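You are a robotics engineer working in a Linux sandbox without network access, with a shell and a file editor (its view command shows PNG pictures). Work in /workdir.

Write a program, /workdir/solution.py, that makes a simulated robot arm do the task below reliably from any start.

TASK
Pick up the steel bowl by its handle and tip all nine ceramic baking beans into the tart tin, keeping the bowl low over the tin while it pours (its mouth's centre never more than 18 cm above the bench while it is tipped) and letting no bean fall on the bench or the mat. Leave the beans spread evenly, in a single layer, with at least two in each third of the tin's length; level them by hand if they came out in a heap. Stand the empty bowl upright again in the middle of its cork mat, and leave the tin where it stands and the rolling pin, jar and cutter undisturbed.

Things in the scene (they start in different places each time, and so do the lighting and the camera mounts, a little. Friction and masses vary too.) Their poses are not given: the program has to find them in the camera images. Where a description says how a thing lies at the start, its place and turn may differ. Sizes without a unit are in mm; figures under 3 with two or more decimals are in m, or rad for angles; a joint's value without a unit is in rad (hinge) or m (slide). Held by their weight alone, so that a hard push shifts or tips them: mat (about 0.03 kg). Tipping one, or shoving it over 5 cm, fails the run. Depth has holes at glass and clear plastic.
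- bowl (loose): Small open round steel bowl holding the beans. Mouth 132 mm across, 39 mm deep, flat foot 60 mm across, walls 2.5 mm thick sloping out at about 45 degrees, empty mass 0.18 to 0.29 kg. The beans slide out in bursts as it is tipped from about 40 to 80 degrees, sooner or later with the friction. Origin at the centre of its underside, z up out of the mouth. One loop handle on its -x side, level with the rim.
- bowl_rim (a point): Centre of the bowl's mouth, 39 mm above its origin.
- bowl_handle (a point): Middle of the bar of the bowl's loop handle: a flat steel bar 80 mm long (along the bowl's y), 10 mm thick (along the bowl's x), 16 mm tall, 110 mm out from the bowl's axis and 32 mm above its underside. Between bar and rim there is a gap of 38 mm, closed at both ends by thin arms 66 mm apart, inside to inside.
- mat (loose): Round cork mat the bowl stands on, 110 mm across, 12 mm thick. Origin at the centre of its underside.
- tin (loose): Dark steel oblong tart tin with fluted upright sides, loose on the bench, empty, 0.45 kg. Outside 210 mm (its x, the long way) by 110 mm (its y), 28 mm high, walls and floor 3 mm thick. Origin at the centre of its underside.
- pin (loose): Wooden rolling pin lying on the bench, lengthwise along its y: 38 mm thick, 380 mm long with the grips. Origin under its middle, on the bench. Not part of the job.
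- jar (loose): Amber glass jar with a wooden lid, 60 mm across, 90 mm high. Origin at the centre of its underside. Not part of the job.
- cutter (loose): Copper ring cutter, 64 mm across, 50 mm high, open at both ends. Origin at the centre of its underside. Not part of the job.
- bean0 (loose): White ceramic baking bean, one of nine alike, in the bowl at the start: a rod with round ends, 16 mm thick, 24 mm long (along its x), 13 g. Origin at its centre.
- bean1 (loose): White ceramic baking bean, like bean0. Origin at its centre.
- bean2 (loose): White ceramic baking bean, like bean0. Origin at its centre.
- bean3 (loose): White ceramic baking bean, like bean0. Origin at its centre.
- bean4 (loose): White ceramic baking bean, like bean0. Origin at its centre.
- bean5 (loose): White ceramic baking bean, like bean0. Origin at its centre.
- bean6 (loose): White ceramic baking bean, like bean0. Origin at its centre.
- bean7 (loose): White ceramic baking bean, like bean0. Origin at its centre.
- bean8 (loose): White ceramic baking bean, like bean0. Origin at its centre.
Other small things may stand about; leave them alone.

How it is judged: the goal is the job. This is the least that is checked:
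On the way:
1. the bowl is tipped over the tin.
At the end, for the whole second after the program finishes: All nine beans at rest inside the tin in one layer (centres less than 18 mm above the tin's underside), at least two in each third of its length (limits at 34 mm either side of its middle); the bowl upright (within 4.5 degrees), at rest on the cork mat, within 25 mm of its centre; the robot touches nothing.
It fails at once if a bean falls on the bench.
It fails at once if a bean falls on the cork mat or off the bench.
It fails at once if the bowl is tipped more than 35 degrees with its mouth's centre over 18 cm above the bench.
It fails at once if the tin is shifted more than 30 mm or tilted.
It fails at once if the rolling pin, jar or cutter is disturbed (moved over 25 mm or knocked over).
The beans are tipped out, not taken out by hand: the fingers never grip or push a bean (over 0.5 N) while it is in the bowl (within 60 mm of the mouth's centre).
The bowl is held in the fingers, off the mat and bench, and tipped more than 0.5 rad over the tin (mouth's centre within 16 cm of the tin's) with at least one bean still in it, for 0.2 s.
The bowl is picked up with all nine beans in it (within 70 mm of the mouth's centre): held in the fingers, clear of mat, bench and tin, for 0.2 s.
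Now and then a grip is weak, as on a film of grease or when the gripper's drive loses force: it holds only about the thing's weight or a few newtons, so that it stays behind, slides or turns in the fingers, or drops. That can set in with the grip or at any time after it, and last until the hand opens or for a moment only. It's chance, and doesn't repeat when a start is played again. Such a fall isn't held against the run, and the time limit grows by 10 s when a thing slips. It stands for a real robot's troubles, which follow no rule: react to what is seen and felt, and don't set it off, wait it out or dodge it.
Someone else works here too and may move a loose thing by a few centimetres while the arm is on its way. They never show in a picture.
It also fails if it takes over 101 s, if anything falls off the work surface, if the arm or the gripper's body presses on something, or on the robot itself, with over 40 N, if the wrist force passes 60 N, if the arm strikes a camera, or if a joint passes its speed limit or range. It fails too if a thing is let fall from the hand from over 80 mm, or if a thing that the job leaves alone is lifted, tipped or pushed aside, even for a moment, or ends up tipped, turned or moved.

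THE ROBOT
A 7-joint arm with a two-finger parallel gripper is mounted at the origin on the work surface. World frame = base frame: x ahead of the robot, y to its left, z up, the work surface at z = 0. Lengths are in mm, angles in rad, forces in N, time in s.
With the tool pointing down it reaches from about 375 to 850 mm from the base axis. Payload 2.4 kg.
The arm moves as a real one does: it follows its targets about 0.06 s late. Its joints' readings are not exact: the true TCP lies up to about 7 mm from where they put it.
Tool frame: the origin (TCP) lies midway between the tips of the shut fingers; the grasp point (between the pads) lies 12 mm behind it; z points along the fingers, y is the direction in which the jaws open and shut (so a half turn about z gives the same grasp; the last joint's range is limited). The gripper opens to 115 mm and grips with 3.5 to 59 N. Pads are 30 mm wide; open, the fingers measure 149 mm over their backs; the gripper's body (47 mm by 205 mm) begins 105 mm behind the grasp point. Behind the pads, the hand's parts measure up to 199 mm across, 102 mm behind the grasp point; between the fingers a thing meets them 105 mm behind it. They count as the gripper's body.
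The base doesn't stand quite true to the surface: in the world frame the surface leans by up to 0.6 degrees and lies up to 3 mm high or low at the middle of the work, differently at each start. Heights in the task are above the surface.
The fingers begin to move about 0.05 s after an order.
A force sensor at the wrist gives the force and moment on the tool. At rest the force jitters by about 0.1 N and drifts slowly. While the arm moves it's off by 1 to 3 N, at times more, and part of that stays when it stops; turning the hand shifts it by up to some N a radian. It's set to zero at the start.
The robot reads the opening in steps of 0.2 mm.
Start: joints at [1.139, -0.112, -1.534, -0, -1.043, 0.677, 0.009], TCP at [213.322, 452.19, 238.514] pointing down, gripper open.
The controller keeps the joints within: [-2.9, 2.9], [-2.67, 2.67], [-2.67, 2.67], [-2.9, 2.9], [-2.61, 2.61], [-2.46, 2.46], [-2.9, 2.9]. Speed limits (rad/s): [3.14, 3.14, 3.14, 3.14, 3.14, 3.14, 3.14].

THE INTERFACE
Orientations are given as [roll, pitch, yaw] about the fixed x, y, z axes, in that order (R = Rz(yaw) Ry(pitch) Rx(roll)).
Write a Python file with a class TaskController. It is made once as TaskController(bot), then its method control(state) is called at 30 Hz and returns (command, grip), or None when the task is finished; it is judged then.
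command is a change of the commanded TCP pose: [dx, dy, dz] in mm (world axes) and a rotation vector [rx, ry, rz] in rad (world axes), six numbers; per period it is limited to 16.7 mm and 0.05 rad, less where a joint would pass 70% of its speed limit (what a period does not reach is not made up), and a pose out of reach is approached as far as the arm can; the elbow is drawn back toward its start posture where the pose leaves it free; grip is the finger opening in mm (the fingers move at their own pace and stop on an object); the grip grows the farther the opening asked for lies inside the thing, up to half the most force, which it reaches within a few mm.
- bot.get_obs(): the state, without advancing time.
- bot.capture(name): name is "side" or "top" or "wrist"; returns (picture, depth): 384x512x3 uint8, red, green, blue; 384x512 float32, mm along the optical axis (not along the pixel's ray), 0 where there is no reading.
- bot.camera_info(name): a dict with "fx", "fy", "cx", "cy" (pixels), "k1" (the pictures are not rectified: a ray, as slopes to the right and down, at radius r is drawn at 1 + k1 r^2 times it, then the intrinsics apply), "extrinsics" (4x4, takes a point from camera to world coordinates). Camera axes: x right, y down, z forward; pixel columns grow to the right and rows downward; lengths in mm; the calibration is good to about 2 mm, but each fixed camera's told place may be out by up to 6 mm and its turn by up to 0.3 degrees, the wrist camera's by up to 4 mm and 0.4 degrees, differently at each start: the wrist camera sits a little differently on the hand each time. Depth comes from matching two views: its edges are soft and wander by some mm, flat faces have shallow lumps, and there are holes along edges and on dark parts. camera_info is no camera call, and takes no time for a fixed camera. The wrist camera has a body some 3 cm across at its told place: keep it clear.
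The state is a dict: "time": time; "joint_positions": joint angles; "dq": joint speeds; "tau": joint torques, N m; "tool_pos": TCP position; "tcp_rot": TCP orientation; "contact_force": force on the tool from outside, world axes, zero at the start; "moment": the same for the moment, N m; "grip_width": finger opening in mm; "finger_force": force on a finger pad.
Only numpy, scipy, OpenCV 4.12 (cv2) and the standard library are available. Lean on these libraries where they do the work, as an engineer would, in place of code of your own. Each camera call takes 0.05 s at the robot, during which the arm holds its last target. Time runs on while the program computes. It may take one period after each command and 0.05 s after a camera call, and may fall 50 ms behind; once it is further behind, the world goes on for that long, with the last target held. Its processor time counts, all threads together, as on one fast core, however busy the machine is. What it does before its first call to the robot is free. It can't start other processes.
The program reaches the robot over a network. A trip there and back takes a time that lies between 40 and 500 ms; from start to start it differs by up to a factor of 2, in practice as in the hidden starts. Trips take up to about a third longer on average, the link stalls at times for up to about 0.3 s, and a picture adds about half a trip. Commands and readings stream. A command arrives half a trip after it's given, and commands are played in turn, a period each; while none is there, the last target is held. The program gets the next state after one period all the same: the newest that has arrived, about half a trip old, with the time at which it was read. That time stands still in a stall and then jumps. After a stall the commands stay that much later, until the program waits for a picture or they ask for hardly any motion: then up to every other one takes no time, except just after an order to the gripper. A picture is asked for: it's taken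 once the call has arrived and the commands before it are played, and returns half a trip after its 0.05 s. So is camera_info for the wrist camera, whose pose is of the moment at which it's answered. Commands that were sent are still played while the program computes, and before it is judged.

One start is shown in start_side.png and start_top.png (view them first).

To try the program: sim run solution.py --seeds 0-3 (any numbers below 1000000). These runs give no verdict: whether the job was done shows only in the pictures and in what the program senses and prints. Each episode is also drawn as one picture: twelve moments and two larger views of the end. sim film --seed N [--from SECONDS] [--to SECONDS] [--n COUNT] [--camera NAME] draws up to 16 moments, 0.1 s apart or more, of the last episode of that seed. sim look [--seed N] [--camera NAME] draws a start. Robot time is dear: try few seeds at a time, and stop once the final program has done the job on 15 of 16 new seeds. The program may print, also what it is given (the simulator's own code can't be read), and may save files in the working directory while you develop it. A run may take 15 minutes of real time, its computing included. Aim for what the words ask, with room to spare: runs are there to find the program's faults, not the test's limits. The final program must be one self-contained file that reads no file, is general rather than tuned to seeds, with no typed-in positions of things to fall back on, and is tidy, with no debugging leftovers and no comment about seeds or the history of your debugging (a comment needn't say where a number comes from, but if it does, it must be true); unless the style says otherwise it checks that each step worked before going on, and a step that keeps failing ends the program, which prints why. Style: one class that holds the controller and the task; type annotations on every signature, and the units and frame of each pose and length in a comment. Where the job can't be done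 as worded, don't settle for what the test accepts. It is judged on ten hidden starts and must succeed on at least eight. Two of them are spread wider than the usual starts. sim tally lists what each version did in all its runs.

View /workdir/start_side.png

View /workdir/start_top.png

```bash
cd /workdir; ls -la; sim --help; nproc; python3 -V; python3 -c "import numpy,scipy,cv2;print(numpy.__version__,scipy.__version__,cv2.__version__)"; pip list 2>/dev/null
```

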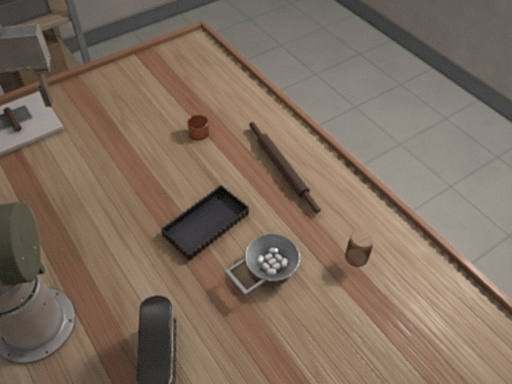

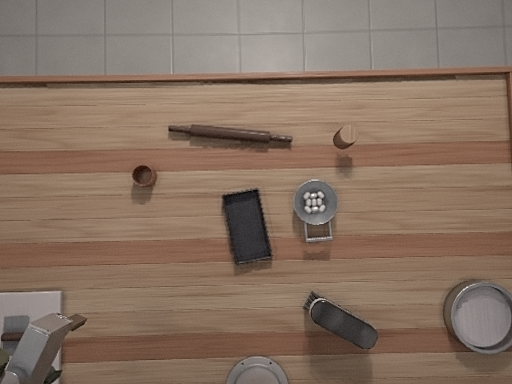

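```text
total 520
drwxr-xr-x  3 agent agent   4096 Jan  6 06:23 .
drwxr-xr-x 23 root  root    4096 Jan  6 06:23 ..
drwxr-xr-x  2 agent agent   4096 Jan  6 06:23 pics
-rw-r--r--  1 agent agent 273477 Jan  1  1970 start_side.png
-rw-r--r--  1 agent agent 244870 Jan  1  1970 start_top.png
usage: sim [-h] {run,look,film,tally} ...

positional arguments:
  {run,look,film,tally}

options:
  -h, --help            show this help message and exit
4
Python 3.13.15
2.3.5 1.16.1 4.12.0
```

```bash
cd /workdir; for c in run look film tally; do sim $c --help; done; ls pics; sim tally
```

```text
usage: sim run [-h] [--seeds SEEDS] [--film] program

positional arguments:
  program

options:
  -h, --help     show this help message and exit
  --seeds SEEDS
  --film
usage: sim look [-h] [--seed SEED] [--camera CAMERA]

options:
  -h, --help       show this help message and exit
  --seed SEED
  --camera CAMERA
usage: sim film [-h] [--seed SEED] [--from START] [--to STOP] [--n N]
                [--camera CAMERA]

options:
  -h, --help       show this help message and exit
  --seed SEED
  --from START
  --to STOP
  --n N
  --camera CAMERA
usage: sim tally [-h] [program]

positional arguments:
  program

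options:
  -h, --help  show this help message and exit
no runs yet
```

```bash
cd /workdir; for s in 1 2 3 4 5 6 7 8; do sim look --seed $s --camera top; done; sim look --seed 1 --camera wrist; ls pics
```

```text
picture: /workdir/pics/look_1.png
picture: /workdir/pics/look_2.png
picture: /workdir/pics/look_3.png
picture: /workdir/pics/look_4.png
picture: /workdir/pics/look_5.png
picture: /workdir/pics/look_6.png
picture: /workdir/pics/look_7.png
picture: /workdir/pics/look_8.png
picture: /workdir/pics/look_9.png
look_1.png
look_2.png
look_3.png
look_4.png
look_5.png
look_6.png
look_7.png
look_8.png
look_9.png
```

```bash
cd /workdir; python3 -c "
import cv2,numpy as np
ims=[cv2.imread(f'pics/look_{i}.png') for i in range(1,10)]
print([i.shape for i in ims])
ims=[cv2.resize(i,(512,384)) for i in ims]
cv2.imwrite('m.png',np.vstack([np.hstack(ims[i*3:i*3+3]) for i in range(3)]))"
```

View /workdir/m.png

```text
[(384, 512, 3), (384, 512, 3), (384, 512, 3), (384, 512, 3), (384, 512, 3), (384, 512, 3), (384, 512, 3), (384, 512, 3), (384, 512, 3)]
```

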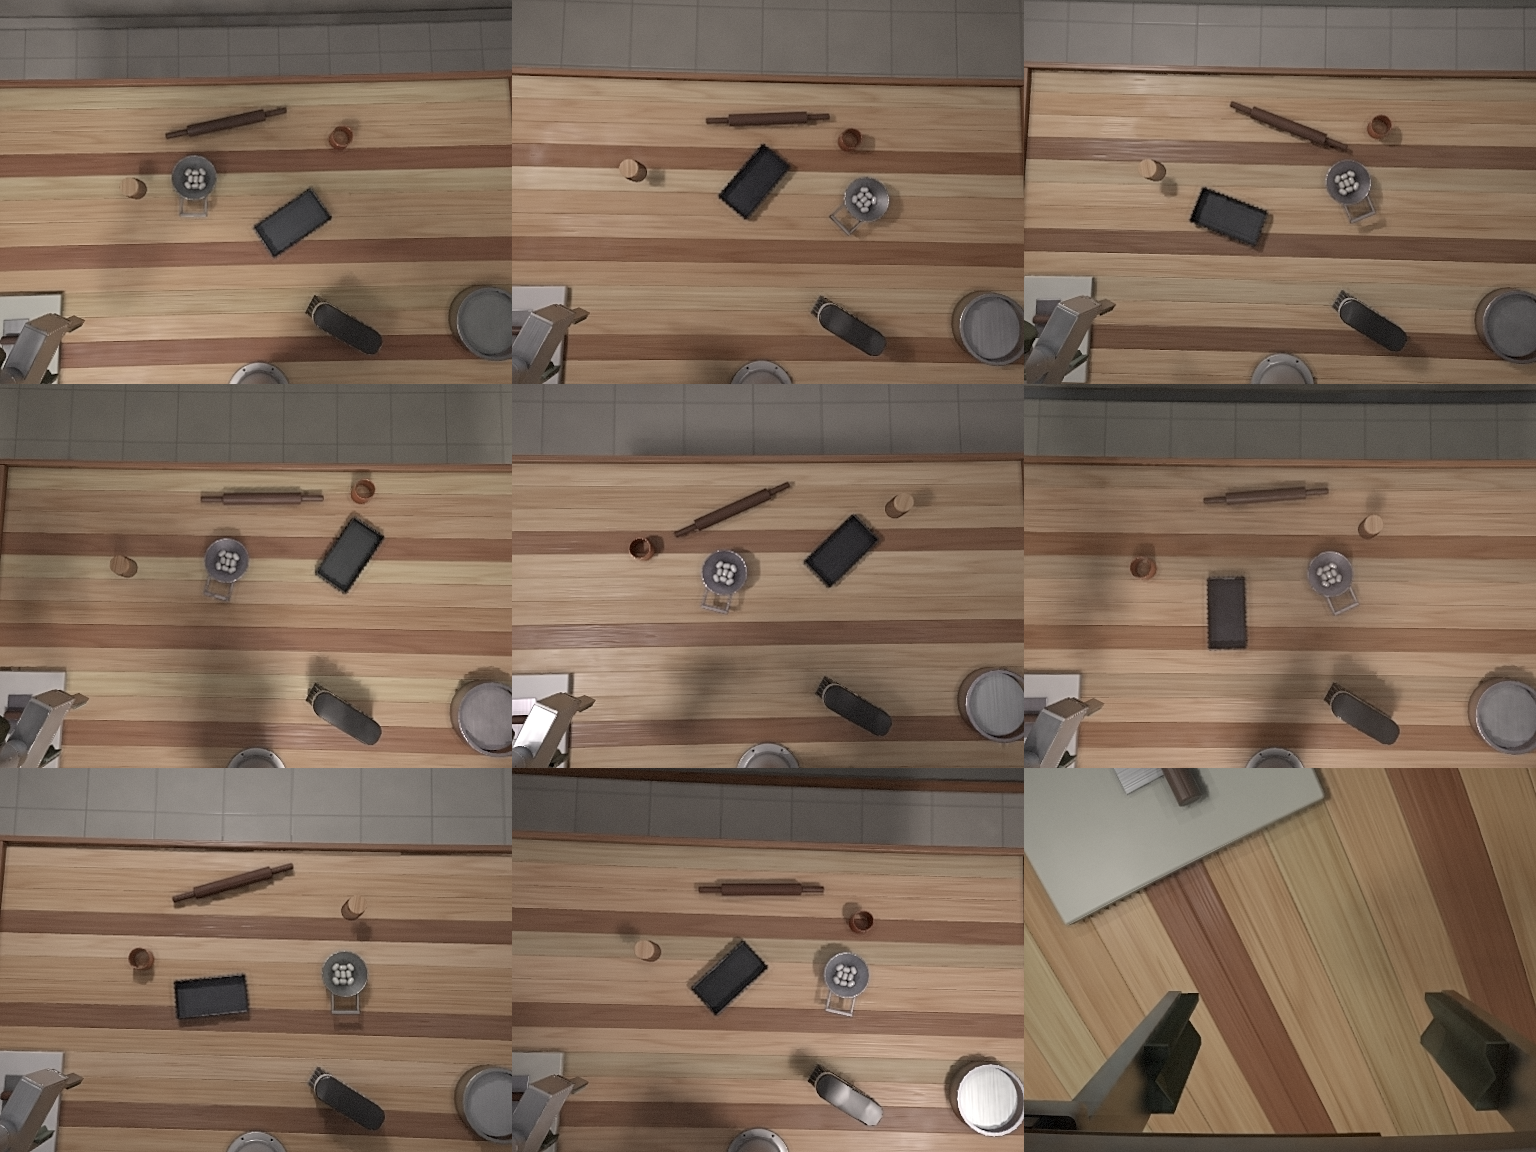

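```bash
cd /workdir; mkdir -p dev data; cat > dev/explore.py <<'E'
import numpy as np, pickle, time
from scipy.spatial.transform import Rotation as Rot
class TaskController:
    def __init__(s,bot):
        s.bot=bot; s.log=[]; s.caps=[]; s.g=s.run(); s.grip=115.
    def cap(s,n):
        t0=s.bot.get_obs()['time']
        im,d=s.bot.capture(n); t1=s.bot.get_obs()['time']; ci=s.bot.camera_info(n); o=s.bot.get_obs()
        print(n,t0,t1,o['time'])
        s.caps.append((n,im,d,ci,o))
    def move(s,p,R,T):
        p0,R0=s.p.copy(),s.R
        rv=(R*R0.inv()).as_rotvec(); n=int(T*30)
        for i in range(1,n+1):
            u=i/n; u=u*u*(3-2*u)
            pn=p0+(np.array(p)-p0)*u; Rn=Rot.from_rotvec(rv*u)*R0
            c=np.r_[pn-s.p,(Rn*s.R.inv()).as_rotvec()]; s.p,s.R=pn,Rn
            yield c
        for i in range(15): yield np.zeros(6)
        print('at',s.st['time'],np.round(s.st['tool_pos'],1),np.round(s.st['tcp_rot'],3),np.round(s.st['joint_positions'],2),np.round(s.st['contact_force'],2),np.round(s.st['moment'],3))
    def run(s):
        print(s.st)
        s.p=np.array(s.st['tool_pos']); s.R=Rot.from_euler('xyz',s.st['tcp_rot'])
        for n in ('top','side','wrist'): s.cap(n); print(s.caps[-1][3])
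        D=lambda y:Rot.from_euler('xyz',[np.pi,0,y])
        y0=s.st['tcp_rot'][2]
        yield from s.move([450,200,300],D(y0),2.5); s.cap('wrist')
        yield from s.move([500,150,300],D(y0-0.8),2); s.cap('wrist')
        yield from s.move([500,-100,300],D(y0-1.6),2); s.cap('wrist'); s.cap('top'); s.cap('side')
        s.grip=0
        yield from s.move([500,-100,200],D(y0-1.6),2); s.cap('wrist')
        s.grip=40
        yield from s.move([520,170,200],D(y0-1.6),2); s.cap('wrist')
        for ax in ([0,-.7,0],[0,.7,0],[.8,0,0],[-.8,0,0]):
            yield from s.move([550,0,330],Rot.from_rotvec(ax)*D(y0-1.0),3); s.cap('side'); s.cap('wrist')
        pickle.dump((s.log,s.caps),open('/workdir/data/explore.pkl','wb'))
    def control(s,st):
        s.st=st
        c=next(s.g,None)
        if c is None: return None
        s.log.append((st,s.p.copy(),s.R.as_quat(),s.grip))
        return c,s.grip
E
sim run dev/explore.py --seeds 1; ls data pics
```

```text
seed 1: ran (32.77 s, 0.05 s of it while the program computed)
  peaks (forces smoothed over 0.04 s; joint_speed as a share of its limit): {'wrist_N': 3.76, 'joint_speed': 0.27}
  printed:
    {'time': 0.0, 'joint_positions': array([ 1.13883275e+00, -1.06380091e-01, -1.53373733e+00,  1.42539150e-03,
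           -1.04572904e+00,  6.76912842e-01,  8.79884495e-03]), 'dq': array([-2.65199334e-03,  4.75556732e-04,  2.44752217e-03, -8.98937899e-04,
            9.55224475e-04,  1.53905314e-05,  4.01549205e-04]), 'tau': array([-2.96942365e-01, -3.38528519e+01,  4.84616784e+01, -1.74359030e+00,
            2.91279946e+00,  4.04502729e-02,  5.41595938e-03]), 'tool_pos': array([211.91821736, 450.82016537, 235.4314034 ]), 'tcp_rot': array([ 3.14025587, -0.00841841, -2.01134343]), 'contact_force': array([0., 0., 0.]), 'moment': array([ 0.00268801, -0.00615005,  0.00181956]), 'finger_force': 0.0, 'grip_width': 115.32000000000001}
    top 0.0 0.1333 0.1333
    {'fx': 399.26867317858057, 'fy': 399.26867317858057, 'cx': 252.12292503128654, 'cy': 188.11902448724587, 'k1': 0.03575106604697768, 'extrinsics': array([[-2.04340412e-02, -9.94873404e-01,  9.90422151e-02,
             4.72401539e+02],
           [-9.99790686e-01,  2.04342573e-02, -1.01234553e-03,
             1.47936159e+01],
           [-1.01669847e-03, -9.90421706e-02, -9.95082718e-01,
             1.21915026e+03],
           [ 0.00000000e+00,  0.00000000e+00,  0.00000000e+00,
             1.00000000e+00]])}
    side 0.1333 0.3417 0.3417
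    {'fx': 516.8325161786306, 'fy': 516.8325161786306, 'cx': 249.37320261581064, 'cy': 192.92561319938747, 'k1': -0.01473741516991841, 'extrinsics': array([[ 8.26279929e-01, -4.54350297e-01,  3.32907324e-01,
             1.43336668e+02],
           [-5.62768130e-01, -6.41245385e-01,  5.21628592e-01,
            -6.89906938e+02],
           [-2.35268206e-02, -6.18360868e-01, -7.85542059e-01,
             1.11699733e+03],
           [ 0.00000000e+00,  0.00000000e+00,  0.00000000e+00,
             1.00000000e+00]])}
    wrist 0.3417 0.5417 0.6417
    {'fx': 398.293313365802, 'fy': 398.293313365802, 'cx': 248.04497899150286, 'cy': 195.604448591045, 'k1': -0.07568714198255626, 'extrinsics': array([[ 9.04285018e-01, -4.13635877e-01, -1.05706985e-01,
             2.24027082e+02],
           [-4.26929267e-01, -8.76080435e-01, -2.24085859e-01,
             5.30476349e+02],
           [ 8.21290929e-05,  2.47766891e-01, -9.68819674e-01,
             4.27533672e+02],
           [ 0.00000000e+00,  0.00000000e+00,  0.00000000e+00,
             1.00000000e+00]])}
    at 3.6417 [451.3 201.4 303. ] [-3.14   0.008 -2.011] [ 0.42 -0.13 -1.42  0.   -1.07  0.77 -0.7 ] [ 0.27  0.36 -0.24] [-0.014  0.021 -0.002]
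    wrist 3.6417 3.8333 3.9167
    at 6.4167 [501.4 151.4 303. ] [-3.14   0.008 -2.812] [ 0.3  -0.05 -1.36 -0.   -1.04  0.79 -0.03] [-2.38 -0.27 -0.  ] [-0.008  0.038  0.01 ]
    wrist 6.4167 6.6167 6.7083
    at 9.2083 [501.4 -98.7 303. ] [-3.14   0.008  2.671] [-0.18 -0.09 -1.39 -0.   -1.05  0.78  0.29] [-3.93  0.69  0.34] [0.013 0.048 0.035]
    wrist 9.2083 9.4 9.4917
    top 9.4917 9.6667 9.6667
    side 9.6667 9.8417 9.8417
    at 12.3417 [501.5 -98.7 203.2] [-3.14   0.009  2.672] [-0.18 -0.08 -1.58 -0.   -1.01  0.63  0.29] [-3.84  0.52  0.07] [0.004 0.044 0.037]
    wrist 12.3417 12.5333 12.625
    at 15.1167 [521.3 171.2 202.9] [-3.14   0.008  2.672] [ 0.33  0.02 -1.48 -0.01 -0.97  0.67  0.8 ] [-4.24  0.74  0.02] [-0.     0.044  0.037]
    wrist 15.1167 15.325 15.4083
    at 18.9083 [550.9   1.4 334.2] [-3.03   0.703 -2.97 ] [ 0.03 -0.77 -2.02 -0.02 -1.02  0.17 -0.1 ] [-3.62 -0.62 -1.34] [-0.016  0.837  0.012]
    side 18.9083 19.1 19.1
    wrist 19.1 19.275 19.3583
    at 22.8583 [552.3   1.3 333. ] [ 3.035 -0.682 -2.974] [ 0.01  0.8  -0.48  0.01 -0.79  1.76 -0.12] [-0.69 -0.05  0.49] [-0.001 -0.728  0.013]
    side 22.8583 23.05 23.05
    wrist 23.05 23.2333 23.325
    at 26.8 [550.2   2.3 332.9] [ 2.346  0.098 -3.056] [-0.57  0.2  -1.29  0.74 -0.98  1.05 -0.49] [-2.91 -1.2  -2.34] [-0.874  0.005  0.052]
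    side 26.8 27.1167 27.1167
    wrist 27.1167 27.3 27.3833
    at 30.8833 [550.9   1.2 333.4] [-2.345 -0.088 -3.046] [ 0.58  0.23 -1.29 -0.73 -1.02  0.98  0.26] [-2.5   2.14  1.69] [ 0.848  0.055 -0.043]
    side 30.8833 31.1 31.1
    wrist 31.1 31.2917 31.3833
seed 1 drawn, picture: /workdir/pics/film_1_1.png
1 run
data:
explore.pkl

pics:
film_1_1.png
look_1.png
look_2.png
look_3.png
look_4.png
look_5.png
look_6.png
look_7.png
look_8.png
look_9.png
```

View /workdir/pics/film_1_1.png

```bash
cd /workdir; cat > dev/v.py <<'E'
import pickle,cv2,numpy as np
log,caps=pickle.load(open('data/explore.pkl','rb'))
def hm(d,ci):
    v,u=np.mgrid[:384,:512]; x=(u-ci['cx'])/ci['fx']; y=(v-ci['cy'])/ci['fy']; xu,yu=x,y
    for _ in range(5):
        f=1+ci['k1']*(xu**2+yu**2); xu,yu=x/f,y/f
    P=np.dstack([xu*d,yu*d,d])@ci['extrinsics'][:3,:3].T+ci['extrinsics'][:3,3]
    return P
def pan(i):
    n,im,d,ci,o=caps[i]; P=hm(d,ci)
    z=cv2.applyColorMap(np.clip((P[...,2]+10)*3,0,255).astype(np.uint8),cv2.COLORMAP_TURBO); z[d==0]=0
    return np.vstack([im[...,::-1],z])
cv2.imwrite('m.png',np.vstack([np.hstack([pan(i) for i in r]) for r in ([0,1,4],[5,8,9])]))
cv2.imwrite('m2.png',np.vstack([np.hstack([caps[i][1][...,::-1] for i in r]) for r in ([6,7,10],[12,14,16])]))
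E
python3 dev/v.py
```

View /workdir/m.png

View /workdir/m2.png

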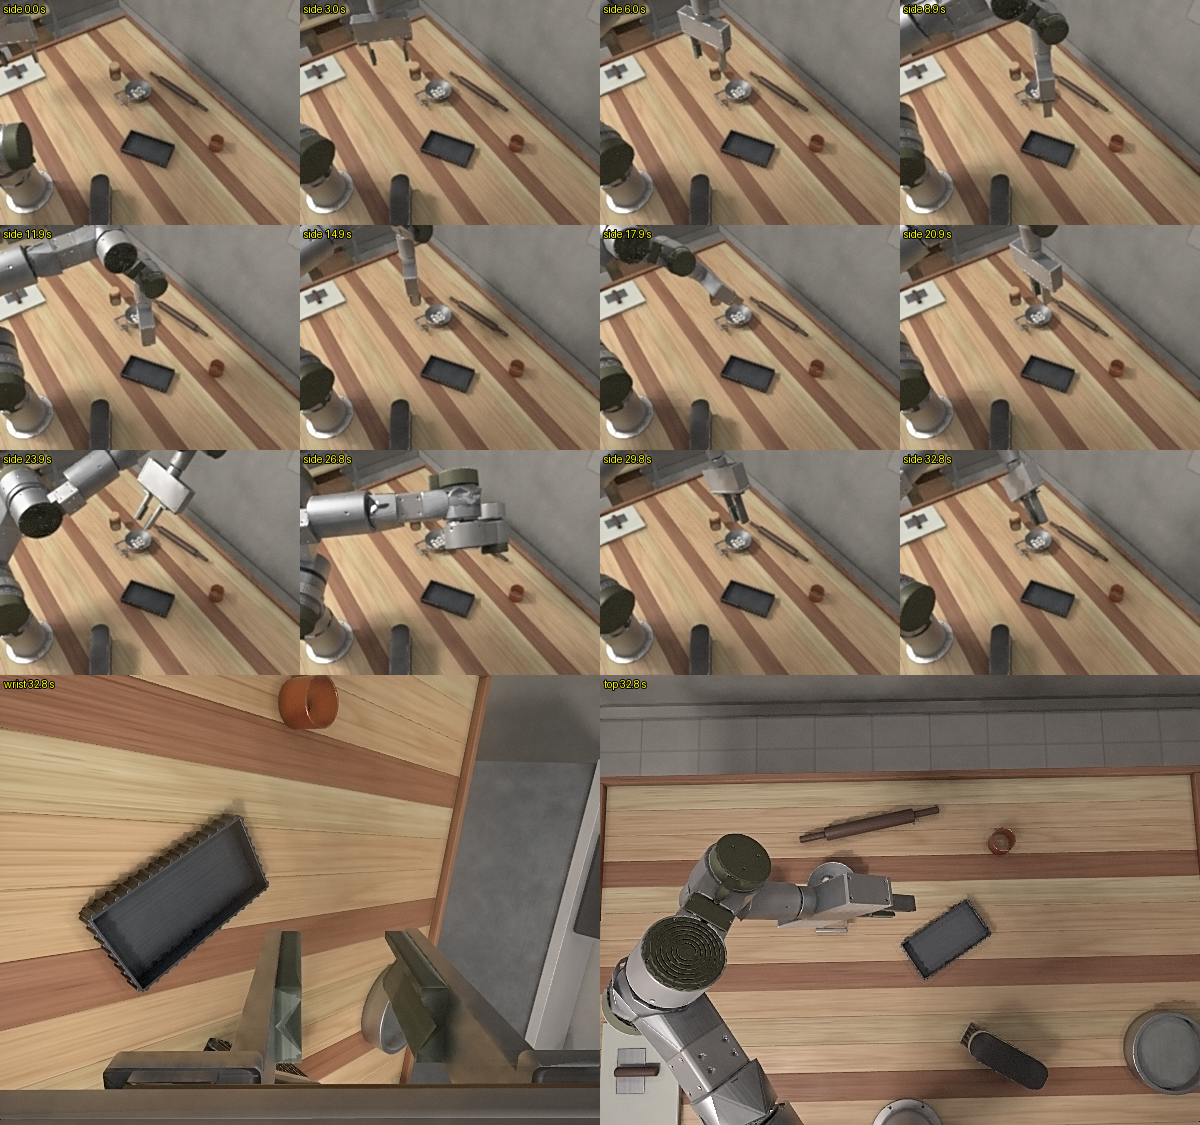

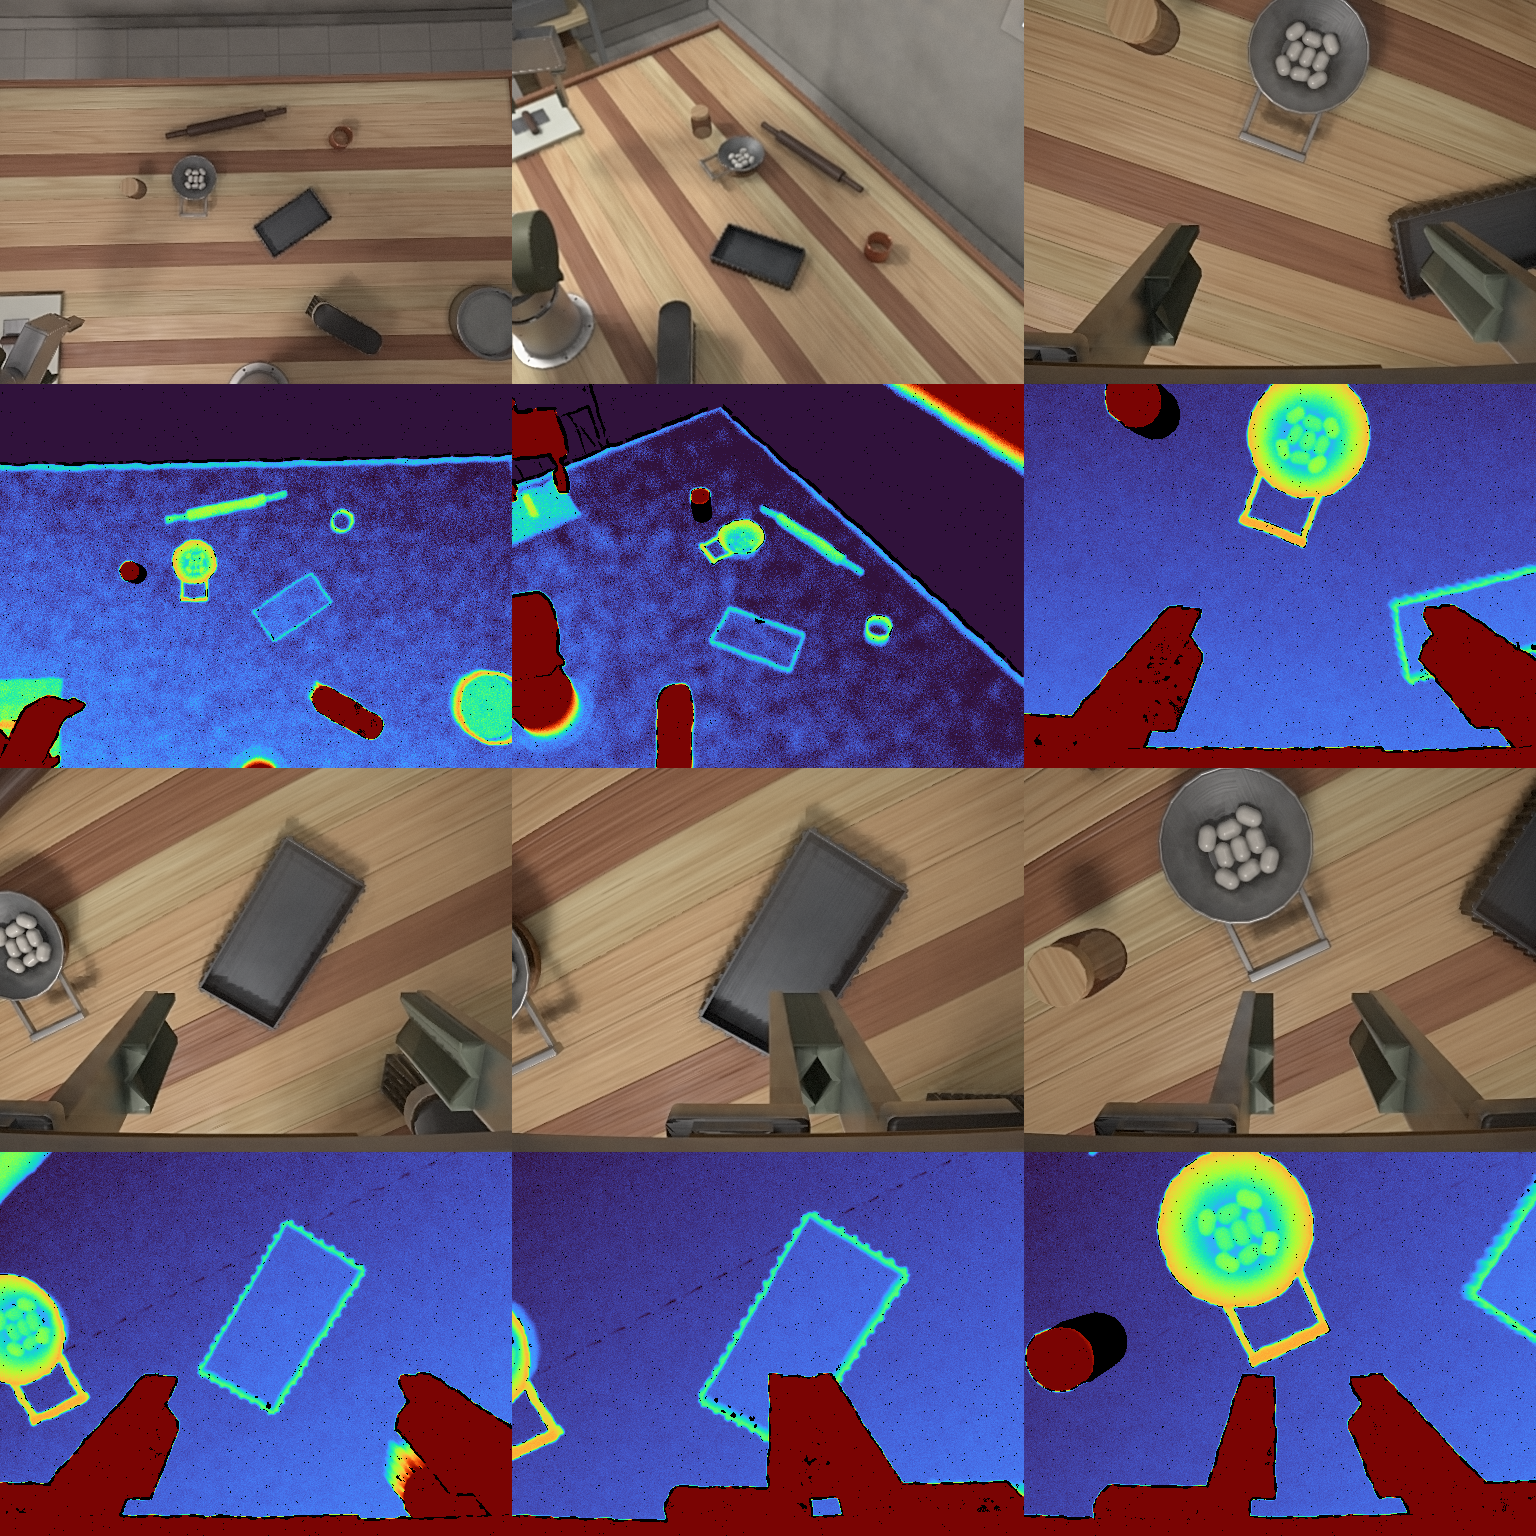

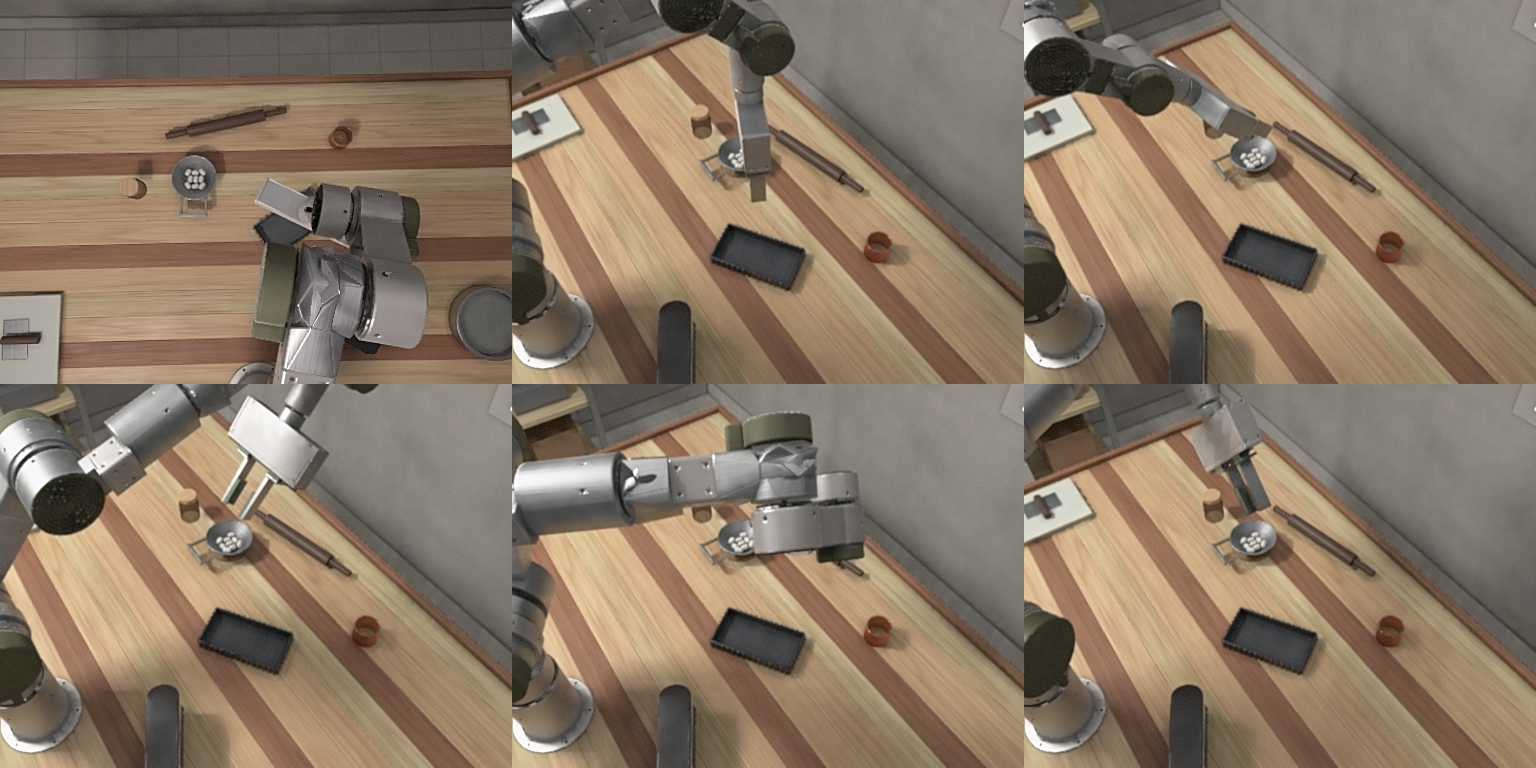

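```bash
cd /workdir; cat > dev/kin.py <<'E'
import pickle,numpy as np
from scipy.spatial.transform import Rotation as Rot
from scipy.optimize import least_squares
np.set_printoptions(precision=3,suppress=True,linewidth=150)
log,caps=pickle.load(open('data/explore.pkl','rb'))
L=log[::6]
Q=np.array([l[0]['joint_positions'] for l in L]);P=np.array([l[0]['tool_pos'] for l in L]);R=Rot.from_euler('xyz',[l[0]['tcp_rot'] for l in L])
# orientation first
def ori(x):
    r=Rot.identity(len(Q))
    for i in range(7):
        w=x[3*i:3*i+3]; w=w/np.linalg.norm(w); r=r*Rot.from_rotvec(Q[:,i:i+1]*w)
    return (r*Rot.from_rotvec(x[21:])*R.inv()).as_rotvec().ravel()
best=None;rng=np.random.default_rng(0)
for k in range(30):
    x=rng.normal(size=24); x[:3]=[0,0,1]
    s=least_squares(ori,x,max_nfev=60)
    if best is None or s.cost<best.cost: best=s
x=best.x;W=x[:21].reshape(7,3);W/=np.linalg.norm(W,axis=1)[:,None];print(best.cost,W,Rot.from_rotvec(x[21:]).as_matrix())
W=np.round(W)
r=Rot.identity(len(Q));A=[np.tile(np.eye(3),(len(Q),1,1))]
for i in range(7):
    r=r*Rot.from_rotvec(Q[:,i:i+1]*W[i]);A.append(r.as_matrix())
A=np.concatenate(A,axis=2).reshape(-1,24)
s=np.linalg.lstsq(A,P.ravel(),rcond=1e-6);print(s[0].reshape(8,3),np.abs(A@s[0]-P.ravel()).max())
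for n,im,d,ci,o in caps:
    if n=='wrist':
        T=np.eye(4);T[:3,:3]=Rot.from_euler('xyz',o['tcp_rot']).as_matrix();T[:3,3]=o['tool_pos'];X=np.linalg.inv(T)@ci['extrinsics'];print(X[:3].ravel(),o['grip_width'])
E
python3 dev/kin.py
```

```text
3.030955592442229e-29 [[ 0. -0.  1.]
 [-0.  1.  0.]
 [ 0. -1.  0.]
 [-0. -0.  1.]
 [ 0. -1.  0.]
 [-0.  1. -0.]
 [ 0.  0.  1.]] [[ 1. -0. -0.]
 [ 0.  1.  0.]
 [ 0. -0.  1.]]
[[  0.     -0.    161.095]
 [ -0.      4.14  161.095]
 [ -0.      4.14  324.06 ]
 [ -0.      4.14  228.71 ]
 [  0.     -5.607 228.71 ]
 [  0.     -5.607 133.78 ]
 [ -0.     -5.607 184.69 ]
 [ -0.     -0.    184.69 ]] 1.4779288903810084e-12
[   0.001    0.971    0.24   -75.577   -1.       0.001   -0.001   23.228   -0.001   -0.24     0.971 -192.635] 115.32000000000001
[   0.001    0.971    0.24   -75.57    -1.       0.001   -0.001   23.229   -0.001   -0.24     0.971 -192.635] 115.01
[   0.001    0.971    0.24   -75.577   -1.       0.001   -0.001   23.234   -0.001   -0.24     0.971 -192.651] 115.01
[   0.001    0.971    0.24   -75.573   -1.       0.001   -0.001   23.225   -0.001   -0.24     0.971 -192.648] 115.01
[   0.001    0.971    0.24   -75.571   -1.       0.001   -0.001   23.238   -0.001   -0.24     0.971 -192.642] 0.465
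[   0.001    0.971    0.24   -75.569   -1.       0.001   -0.001   23.234   -0.001   -0.24     0.971 -192.638] 39.989999999999995
[   0.001    0.971    0.24   -75.578   -1.       0.001   -0.001   23.233   -0.001   -0.24     0.971 -192.648] 39.989999999999995
[   0.001    0.971    0.24   -75.571   -1.       0.001   -0.001   23.234   -0.001   -0.24     0.971 -192.646] 39.989999999999995
[   0.001    0.971    0.24   -75.576   -1.       0.001   -0.001   23.23    -0.001   -0.24     0.971 -192.64 ] 39.989999999999995
[   0.001    0.971    0.24   -75.574   -1.       0.001   -0.001   23.245   -0.001   -0.24     0.971 -192.64 ] 39.989999999999995
```

```bash
cd /workdir; cat > dev/fing.py <<'E'
exec(open('dev/v.py').read().split('def pan')[0])
from scipy.spatial.transform import Rotation as Rot
out=[]
for i in (5,9,8):
    n,im,d,ci,o=caps[i];P=hm(d,ci)
    R=Rot.from_euler('xyz',o['tcp_rot']).as_matrix();T=(P-o['tool_pos'])@R
    m=(d>0)&(T[...,2]<15);p=T[m];c=im[m][:,::-1]
    a=np.full((500,1000,3),255,np.uint8);b=np.full((250,1000,3),255,np.uint8)
    for g in range(-100,100,10):
        cv2.line(a,(500+g*5,0),(500+g*5,500),(220,220,220));cv2.line(a,(0,50-g*5),(1000,50-g*5),(220,220,220))
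        cv2.line(b,(500+g*5,0),(500+g*5,500),(220,220,220));cv2.line(b,(0,125-g*5),(1000,125-g*5),(220,220,220))
    col=cv2.applyColorMap(np.clip((p[:,0]+20)*6,0,255).astype(np.uint8)[:,None],cv2.COLORMAP_TURBO)[:,0]
    a[np.clip(50-p[:,2]*5,0,499).astype(int),np.clip(500+p[:,1]*5,0,999).astype(int)]=col
    k=p[:,2]>-60
    col=cv2.applyColorMap(np.clip((-p[k,2])*4,0,255).astype(np.uint8)[:,None],cv2.COLORMAP_TURBO)[:,0]
    b[np.clip(125+p[k,0]*5,0,249).astype(int),np.clip(500+p[k,1]*5,0,999).astype(int)]=col
    out.append(np.vstack([a,b]))
cv2.imwrite('m.png',np.vstack([np.hstack(out[:2]),np.hstack([out[2],cv2.resize(caps[9][1][190:,180:440,::-1],(1000,750),interpolation=cv2.INTER_CUBIC)])]))
E
python3 dev/fing.py
```

View /workdir/m.png

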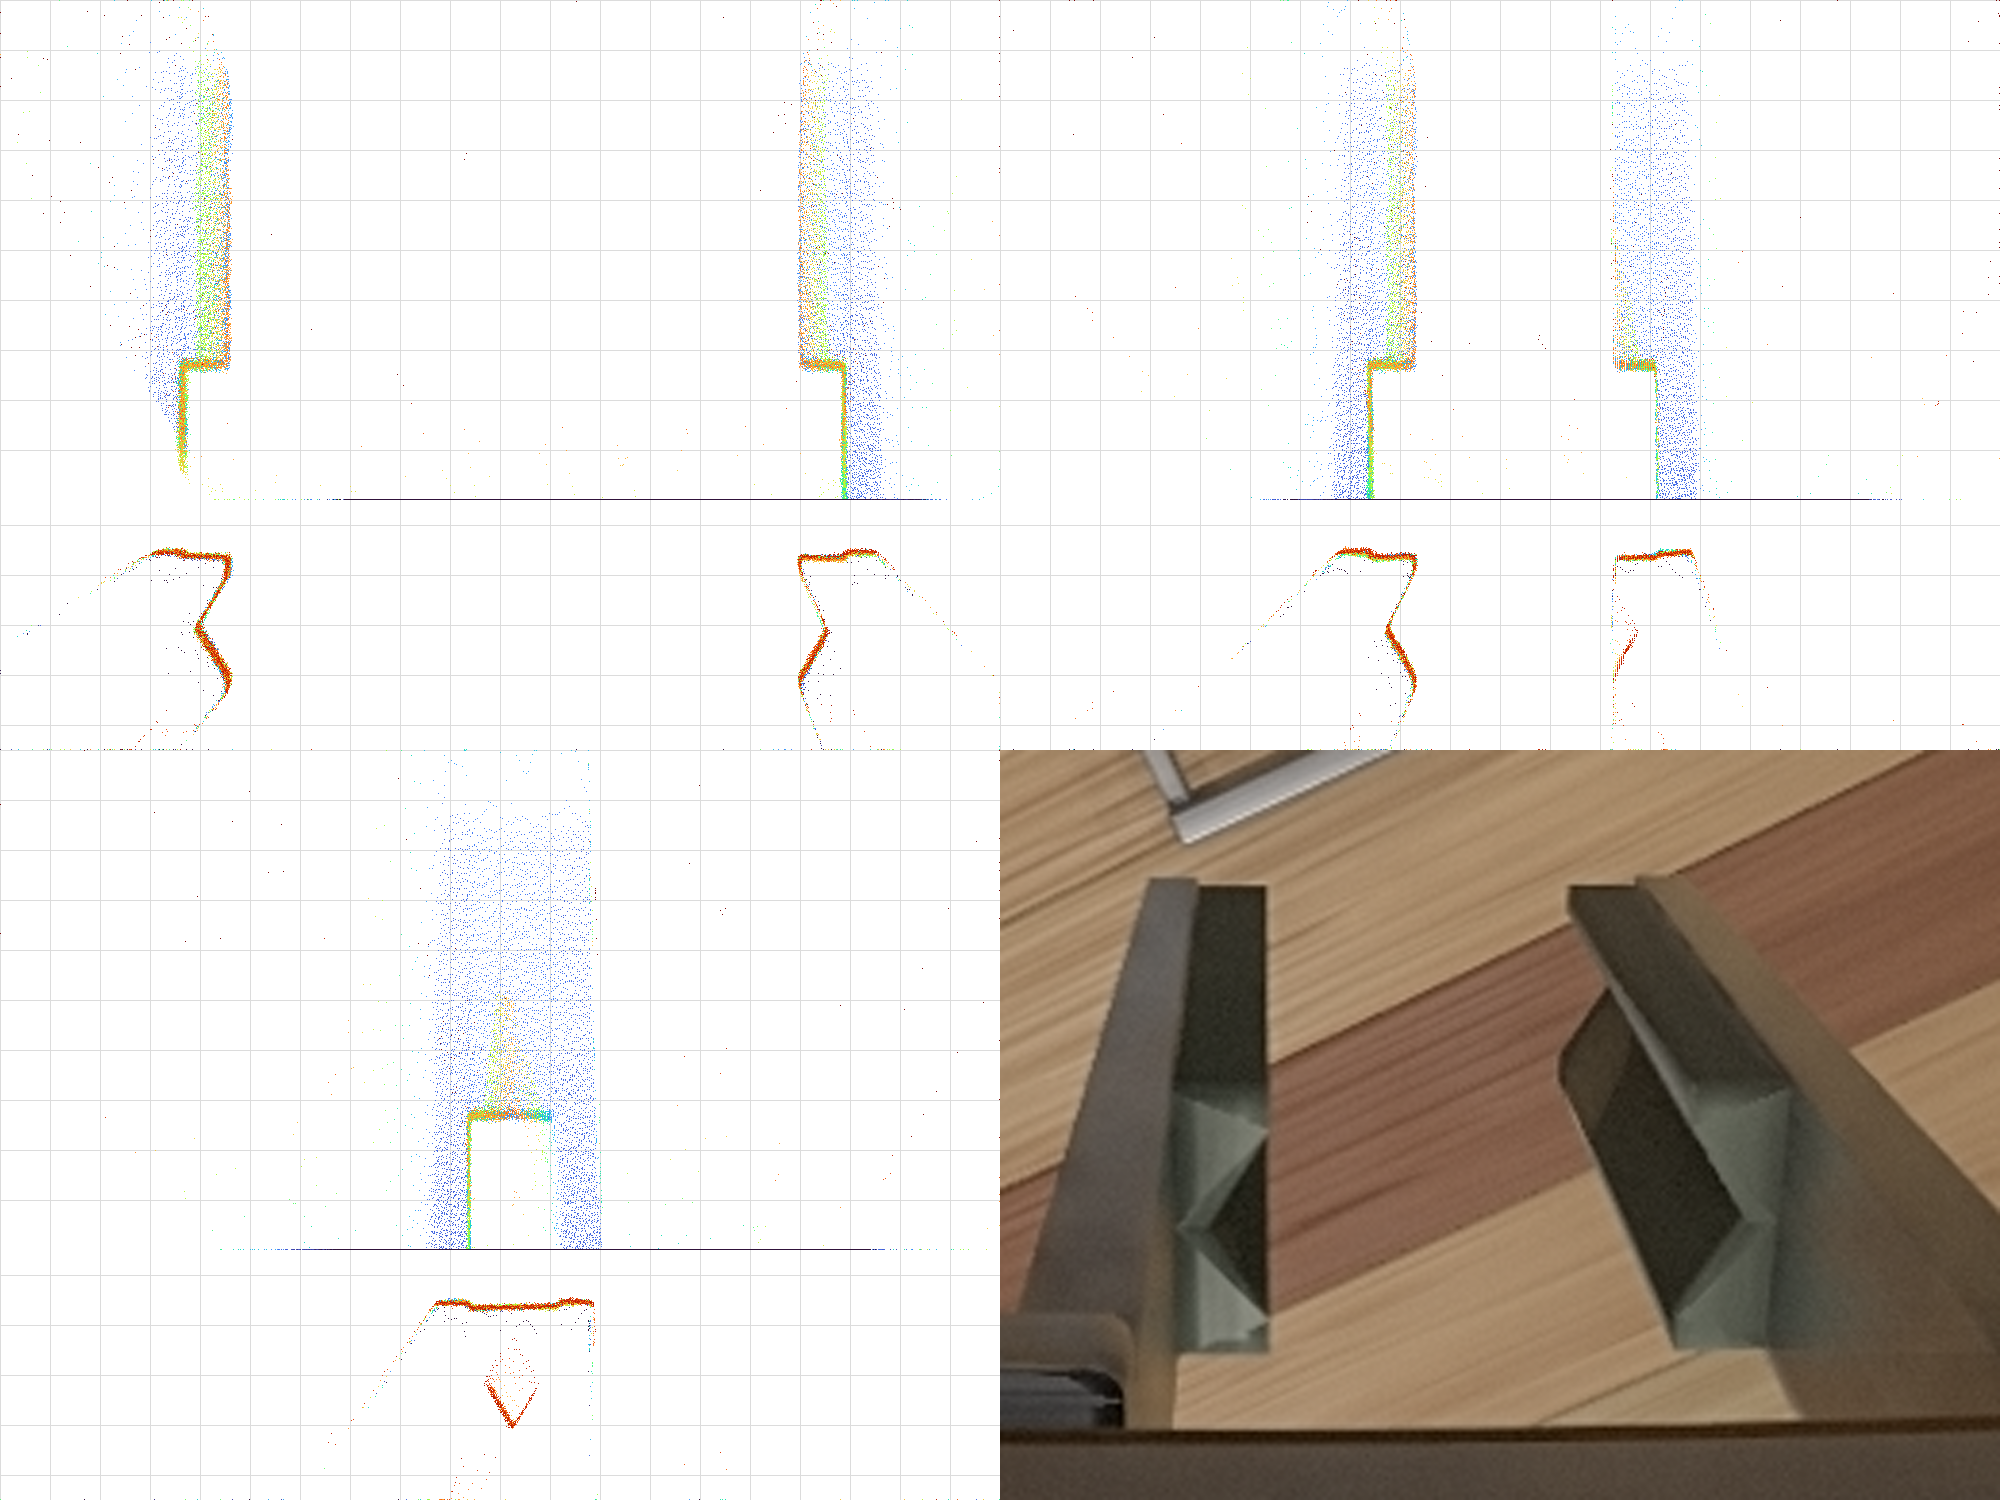

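```bash
cd /workdir; cat > dev/trk.py <<'E'
import pickle,numpy as np
np.set_printoptions(precision=3,suppress=True,linewidth=170)
log,caps=pickle.load(open('data/explore.pkl','rb'))
for i in list(range(0,20,2))+list(range(30,100,4))+list(range(235,290,3)):
    s,p,q,g=log[i];print(i,round(s['time'],3),s['tool_pos']-p,s['contact_force'],s['moment'],g,round(s['grip_width'],1),round(s['finger_force'],2))
E
python3 dev/trk.py
```

```text
0 0.0 [-0.126  0.133 -0.034] [0. 0. 0.] [ 0.003 -0.006  0.002] 115.0 115.3 0.0
2 0.7 [-1.141  1.225 -0.241] [-0.111  0.305 -0.069] [ 0.005  0.003 -0.005] 115.0 115.3 0.0
4 0.767 [-3.042  3.247 -0.758] [-0.081  0.241 -0.047] [ 0.011 -0.001 -0.003] 115.0 115.3 0.0
6 0.842 [-5.859  6.204 -1.522] [-0.135  0.142  0.076] [-0.01   0.014 -0.012] 115.0 115.0 0.0
8 0.9 [-9.156  9.854 -2.405] [-0.872  1.05  -0.418] [ 0.071  0.086 -0.002] 115.0 115.0 0.0
10 0.975 [-10.493  13.199  -1.612] [ 0.141  0.035 -0.75 ] [-0.007  0.031 -0.007] 115.0 115.0 0.0
12 1.025 [-12.577  17.919  -0.431] [-0.075  0.337  0.224] [ 0.027 -0.024 -0.006] 115.0 115.0 0.0
14 1.108 [-13.787  19.834   0.885] [-0.971  0.935 -0.038] [0.043 0.045 0.003] 115.0 115.0 0.0
16 1.175 [-15.639  20.652  -0.096] [-0.967  0.263 -0.892] [-0.006  0.036  0.   ] 115.0 115.0 0.0
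18 1.242 [-17.499  21.788  -1.029] [-0.653  0.454 -0.494] [ 0.019  0.05  -0.003] 115.0 115.0 0.0
30 1.642 [-24.638  30.953  -3.642] [-0.764  1.757 -0.391] [0.017 0.014 0.004] 115.0 115.0 0.0
34 1.775 [-26.077  32.311  -4.029] [-0.705  0.52  -0.129] [-0.019  0.011 -0.008] 115.0 115.0 0.0
38 1.9 [-28.23   33.481  -5.506] [0.417 0.487 0.943] [-0.01   0.007  0.007] 115.0 115.0 0.0
42 2.042 [-28.246  30.641  -7.672] [-0.771  0.394 -0.163] [-0.017  0.029 -0.003] 115.0 115.0 0.0
46 2.175 [-27.229  29.864  -7.187] [ 1.37   1.506 -0.544] [-0.001  0.01   0.005] 115.0 115.0 0.0
50 2.308 [-25.758  28.112  -4.711] [0.786 0.123 0.806] [-0.024  0.018 -0.005] 115.0 115.0 0.0
54 2.442 [-24.259  25.202  -3.492] [-0.515 -0.355  0.073] [-0.018  0.025 -0.004] 115.0 115.0 0.0
58 2.567 [-23.643  22.345  -3.405] [-0.03   0.2   -0.838] [-0.033  0.033  0.006] 115.0 115.0 0.0
62 2.708 [-19.108  17.529  -2.23 ] [ 0.24  -0.827  0.41 ] [-0.02   0.014 -0.004] 115.0 115.0 0.0
66 2.842 [-14.613  13.346  -0.942] [ 0.404 -0.486  0.169] [-0.055  0.006 -0.004] 115.0 115.0 0.0
70 2.967 [-9.683 10.565  0.181] [-0.466  0.072  0.178] [-0.022  0.009 -0.002] 115.0 115.0 0.0
74 3.108 [-3.381  5.175  1.563] [ 0.384 -0.43  -0.272] [-0.025 -0.002 -0.003] 115.0 115.0 0.0
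78 3.242 [0.777 1.468 2.68 ] [ 0.259  0.173 -0.355] [-0.038  0.002 -0.009] 115.0 115.0 0.0
82 3.367 [1.205 1.279 2.939] [-0.427  0.348 -0.097] [ 0.011  0.034 -0.012] 115.0 115.0 0.0
86 3.508 [1.225 1.366 2.917] [-0.317  0.416 -0.048] [-0.01   0.04   0.004] 115.0 115.0 0.0
90 3.642 [1.301 1.423 2.986] [ 0.267  0.364 -0.241] [-0.014  0.021 -0.002] 115.0 115.0 0.0
94 4.033 [0.417 2.379 2.995] [-0.075  0.324 -0.127] [-0.019  0.021 -0.006] 115.0 115.0 0.0
98 4.167 [-1.766  4.383  3.038] [-0.549  0.537 -0.331] [-0.003  0.053 -0.003] 115.0 115.0 0.0
235 9.042 [1.336 1.24  2.998] [-3.998  0.584 -0.185] [-0.019  0.052  0.031] 115.0 115.0 0.0
238 9.133 [1.331 1.322 3.018] [-4.05   0.731  0.089] [0.002 0.051 0.038] 115.0 115.0 0.0
241 9.875 [1.359 1.313 3.347] [-4.038  0.896  0.234] [0.004 0.049 0.039] 0 115.0 0.0
244 9.958 [1.36  1.339 5.002] [-4.108  0.816  0.179] [0.005 0.05  0.034] 0 115.0 0.0
247 10.075 [1.362 1.325 7.892] [-4.05   0.764  0.127] [0.006 0.056 0.042] 0 107.3 0.0
250 10.175 [ 1.77   1.23  11.938] [-3.789  0.873  0.633] [0.008 0.049 0.03 ] 0 95.5 0.0
253 10.267 [ 2.307  1.137 14.645] [-3.379  0.362  1.268] [-0.004  0.036  0.038] 0 84.2 0.0
256 10.367 [ 1.506  1.277 14.077] [-3.838  0.52   0.24 ] [-0.003  0.061  0.03 ] 0 71.8 0.0
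259 10.475 [ 1.402  1.304 13.881] [-3.388  0.653  0.122] [-0.001  0.043  0.031] 0 58.4 0.0
262 10.575 [ 1.184  1.359 14.081] [-3.873  0.852 -0.607] [0.001 0.046 0.039] 0 46.0 0.0
265 10.667 [ 1.169  1.343 15.837] [-4.29   0.784  0.172] [-0.004  0.05   0.034] 0 34.6 0.0
268 10.775 [ 1.367  1.312 16.459] [-4.482  1.315  0.26 ] [0.003 0.055 0.039] 0 21.2 0.0
271 10.875 [ 1.33   1.327 16.877] [-4.132  0.81   0.257] [-0.001  0.044  0.028] 0 8.8 0.0
274 10.975 [ 1.32  1.33 16.88] [-3.6    0.744  0.757] [0.007 0.054 0.024] 0 1.2 0.0
277 11.075 [ 1.323  1.321 16.581] [-4.618  0.875  0.835] [-0.005  0.055  0.032] 0 0.5 0.0
280 11.167 [ 1.327  1.322 16.686] [-3.981  0.605  0.145] [0.007 0.059 0.031] 0 0.5 0.0
283 11.275 [ 1.404  1.301 15.512] [-3.873  1.168  0.06 ] [-0.004  0.045  0.039] 0 0.5 0.0
286 11.367 [ 1.476  1.294 15.241] [-3.499  1.051  0.515] [0.008 0.054 0.03 ] 0 0.5 0.0
289 11.475 [ 1.445  1.31  14.062] [-3.735  0.438 -0.502] [0.005 0.06  0.04 ] 0 0.5 0.0
```

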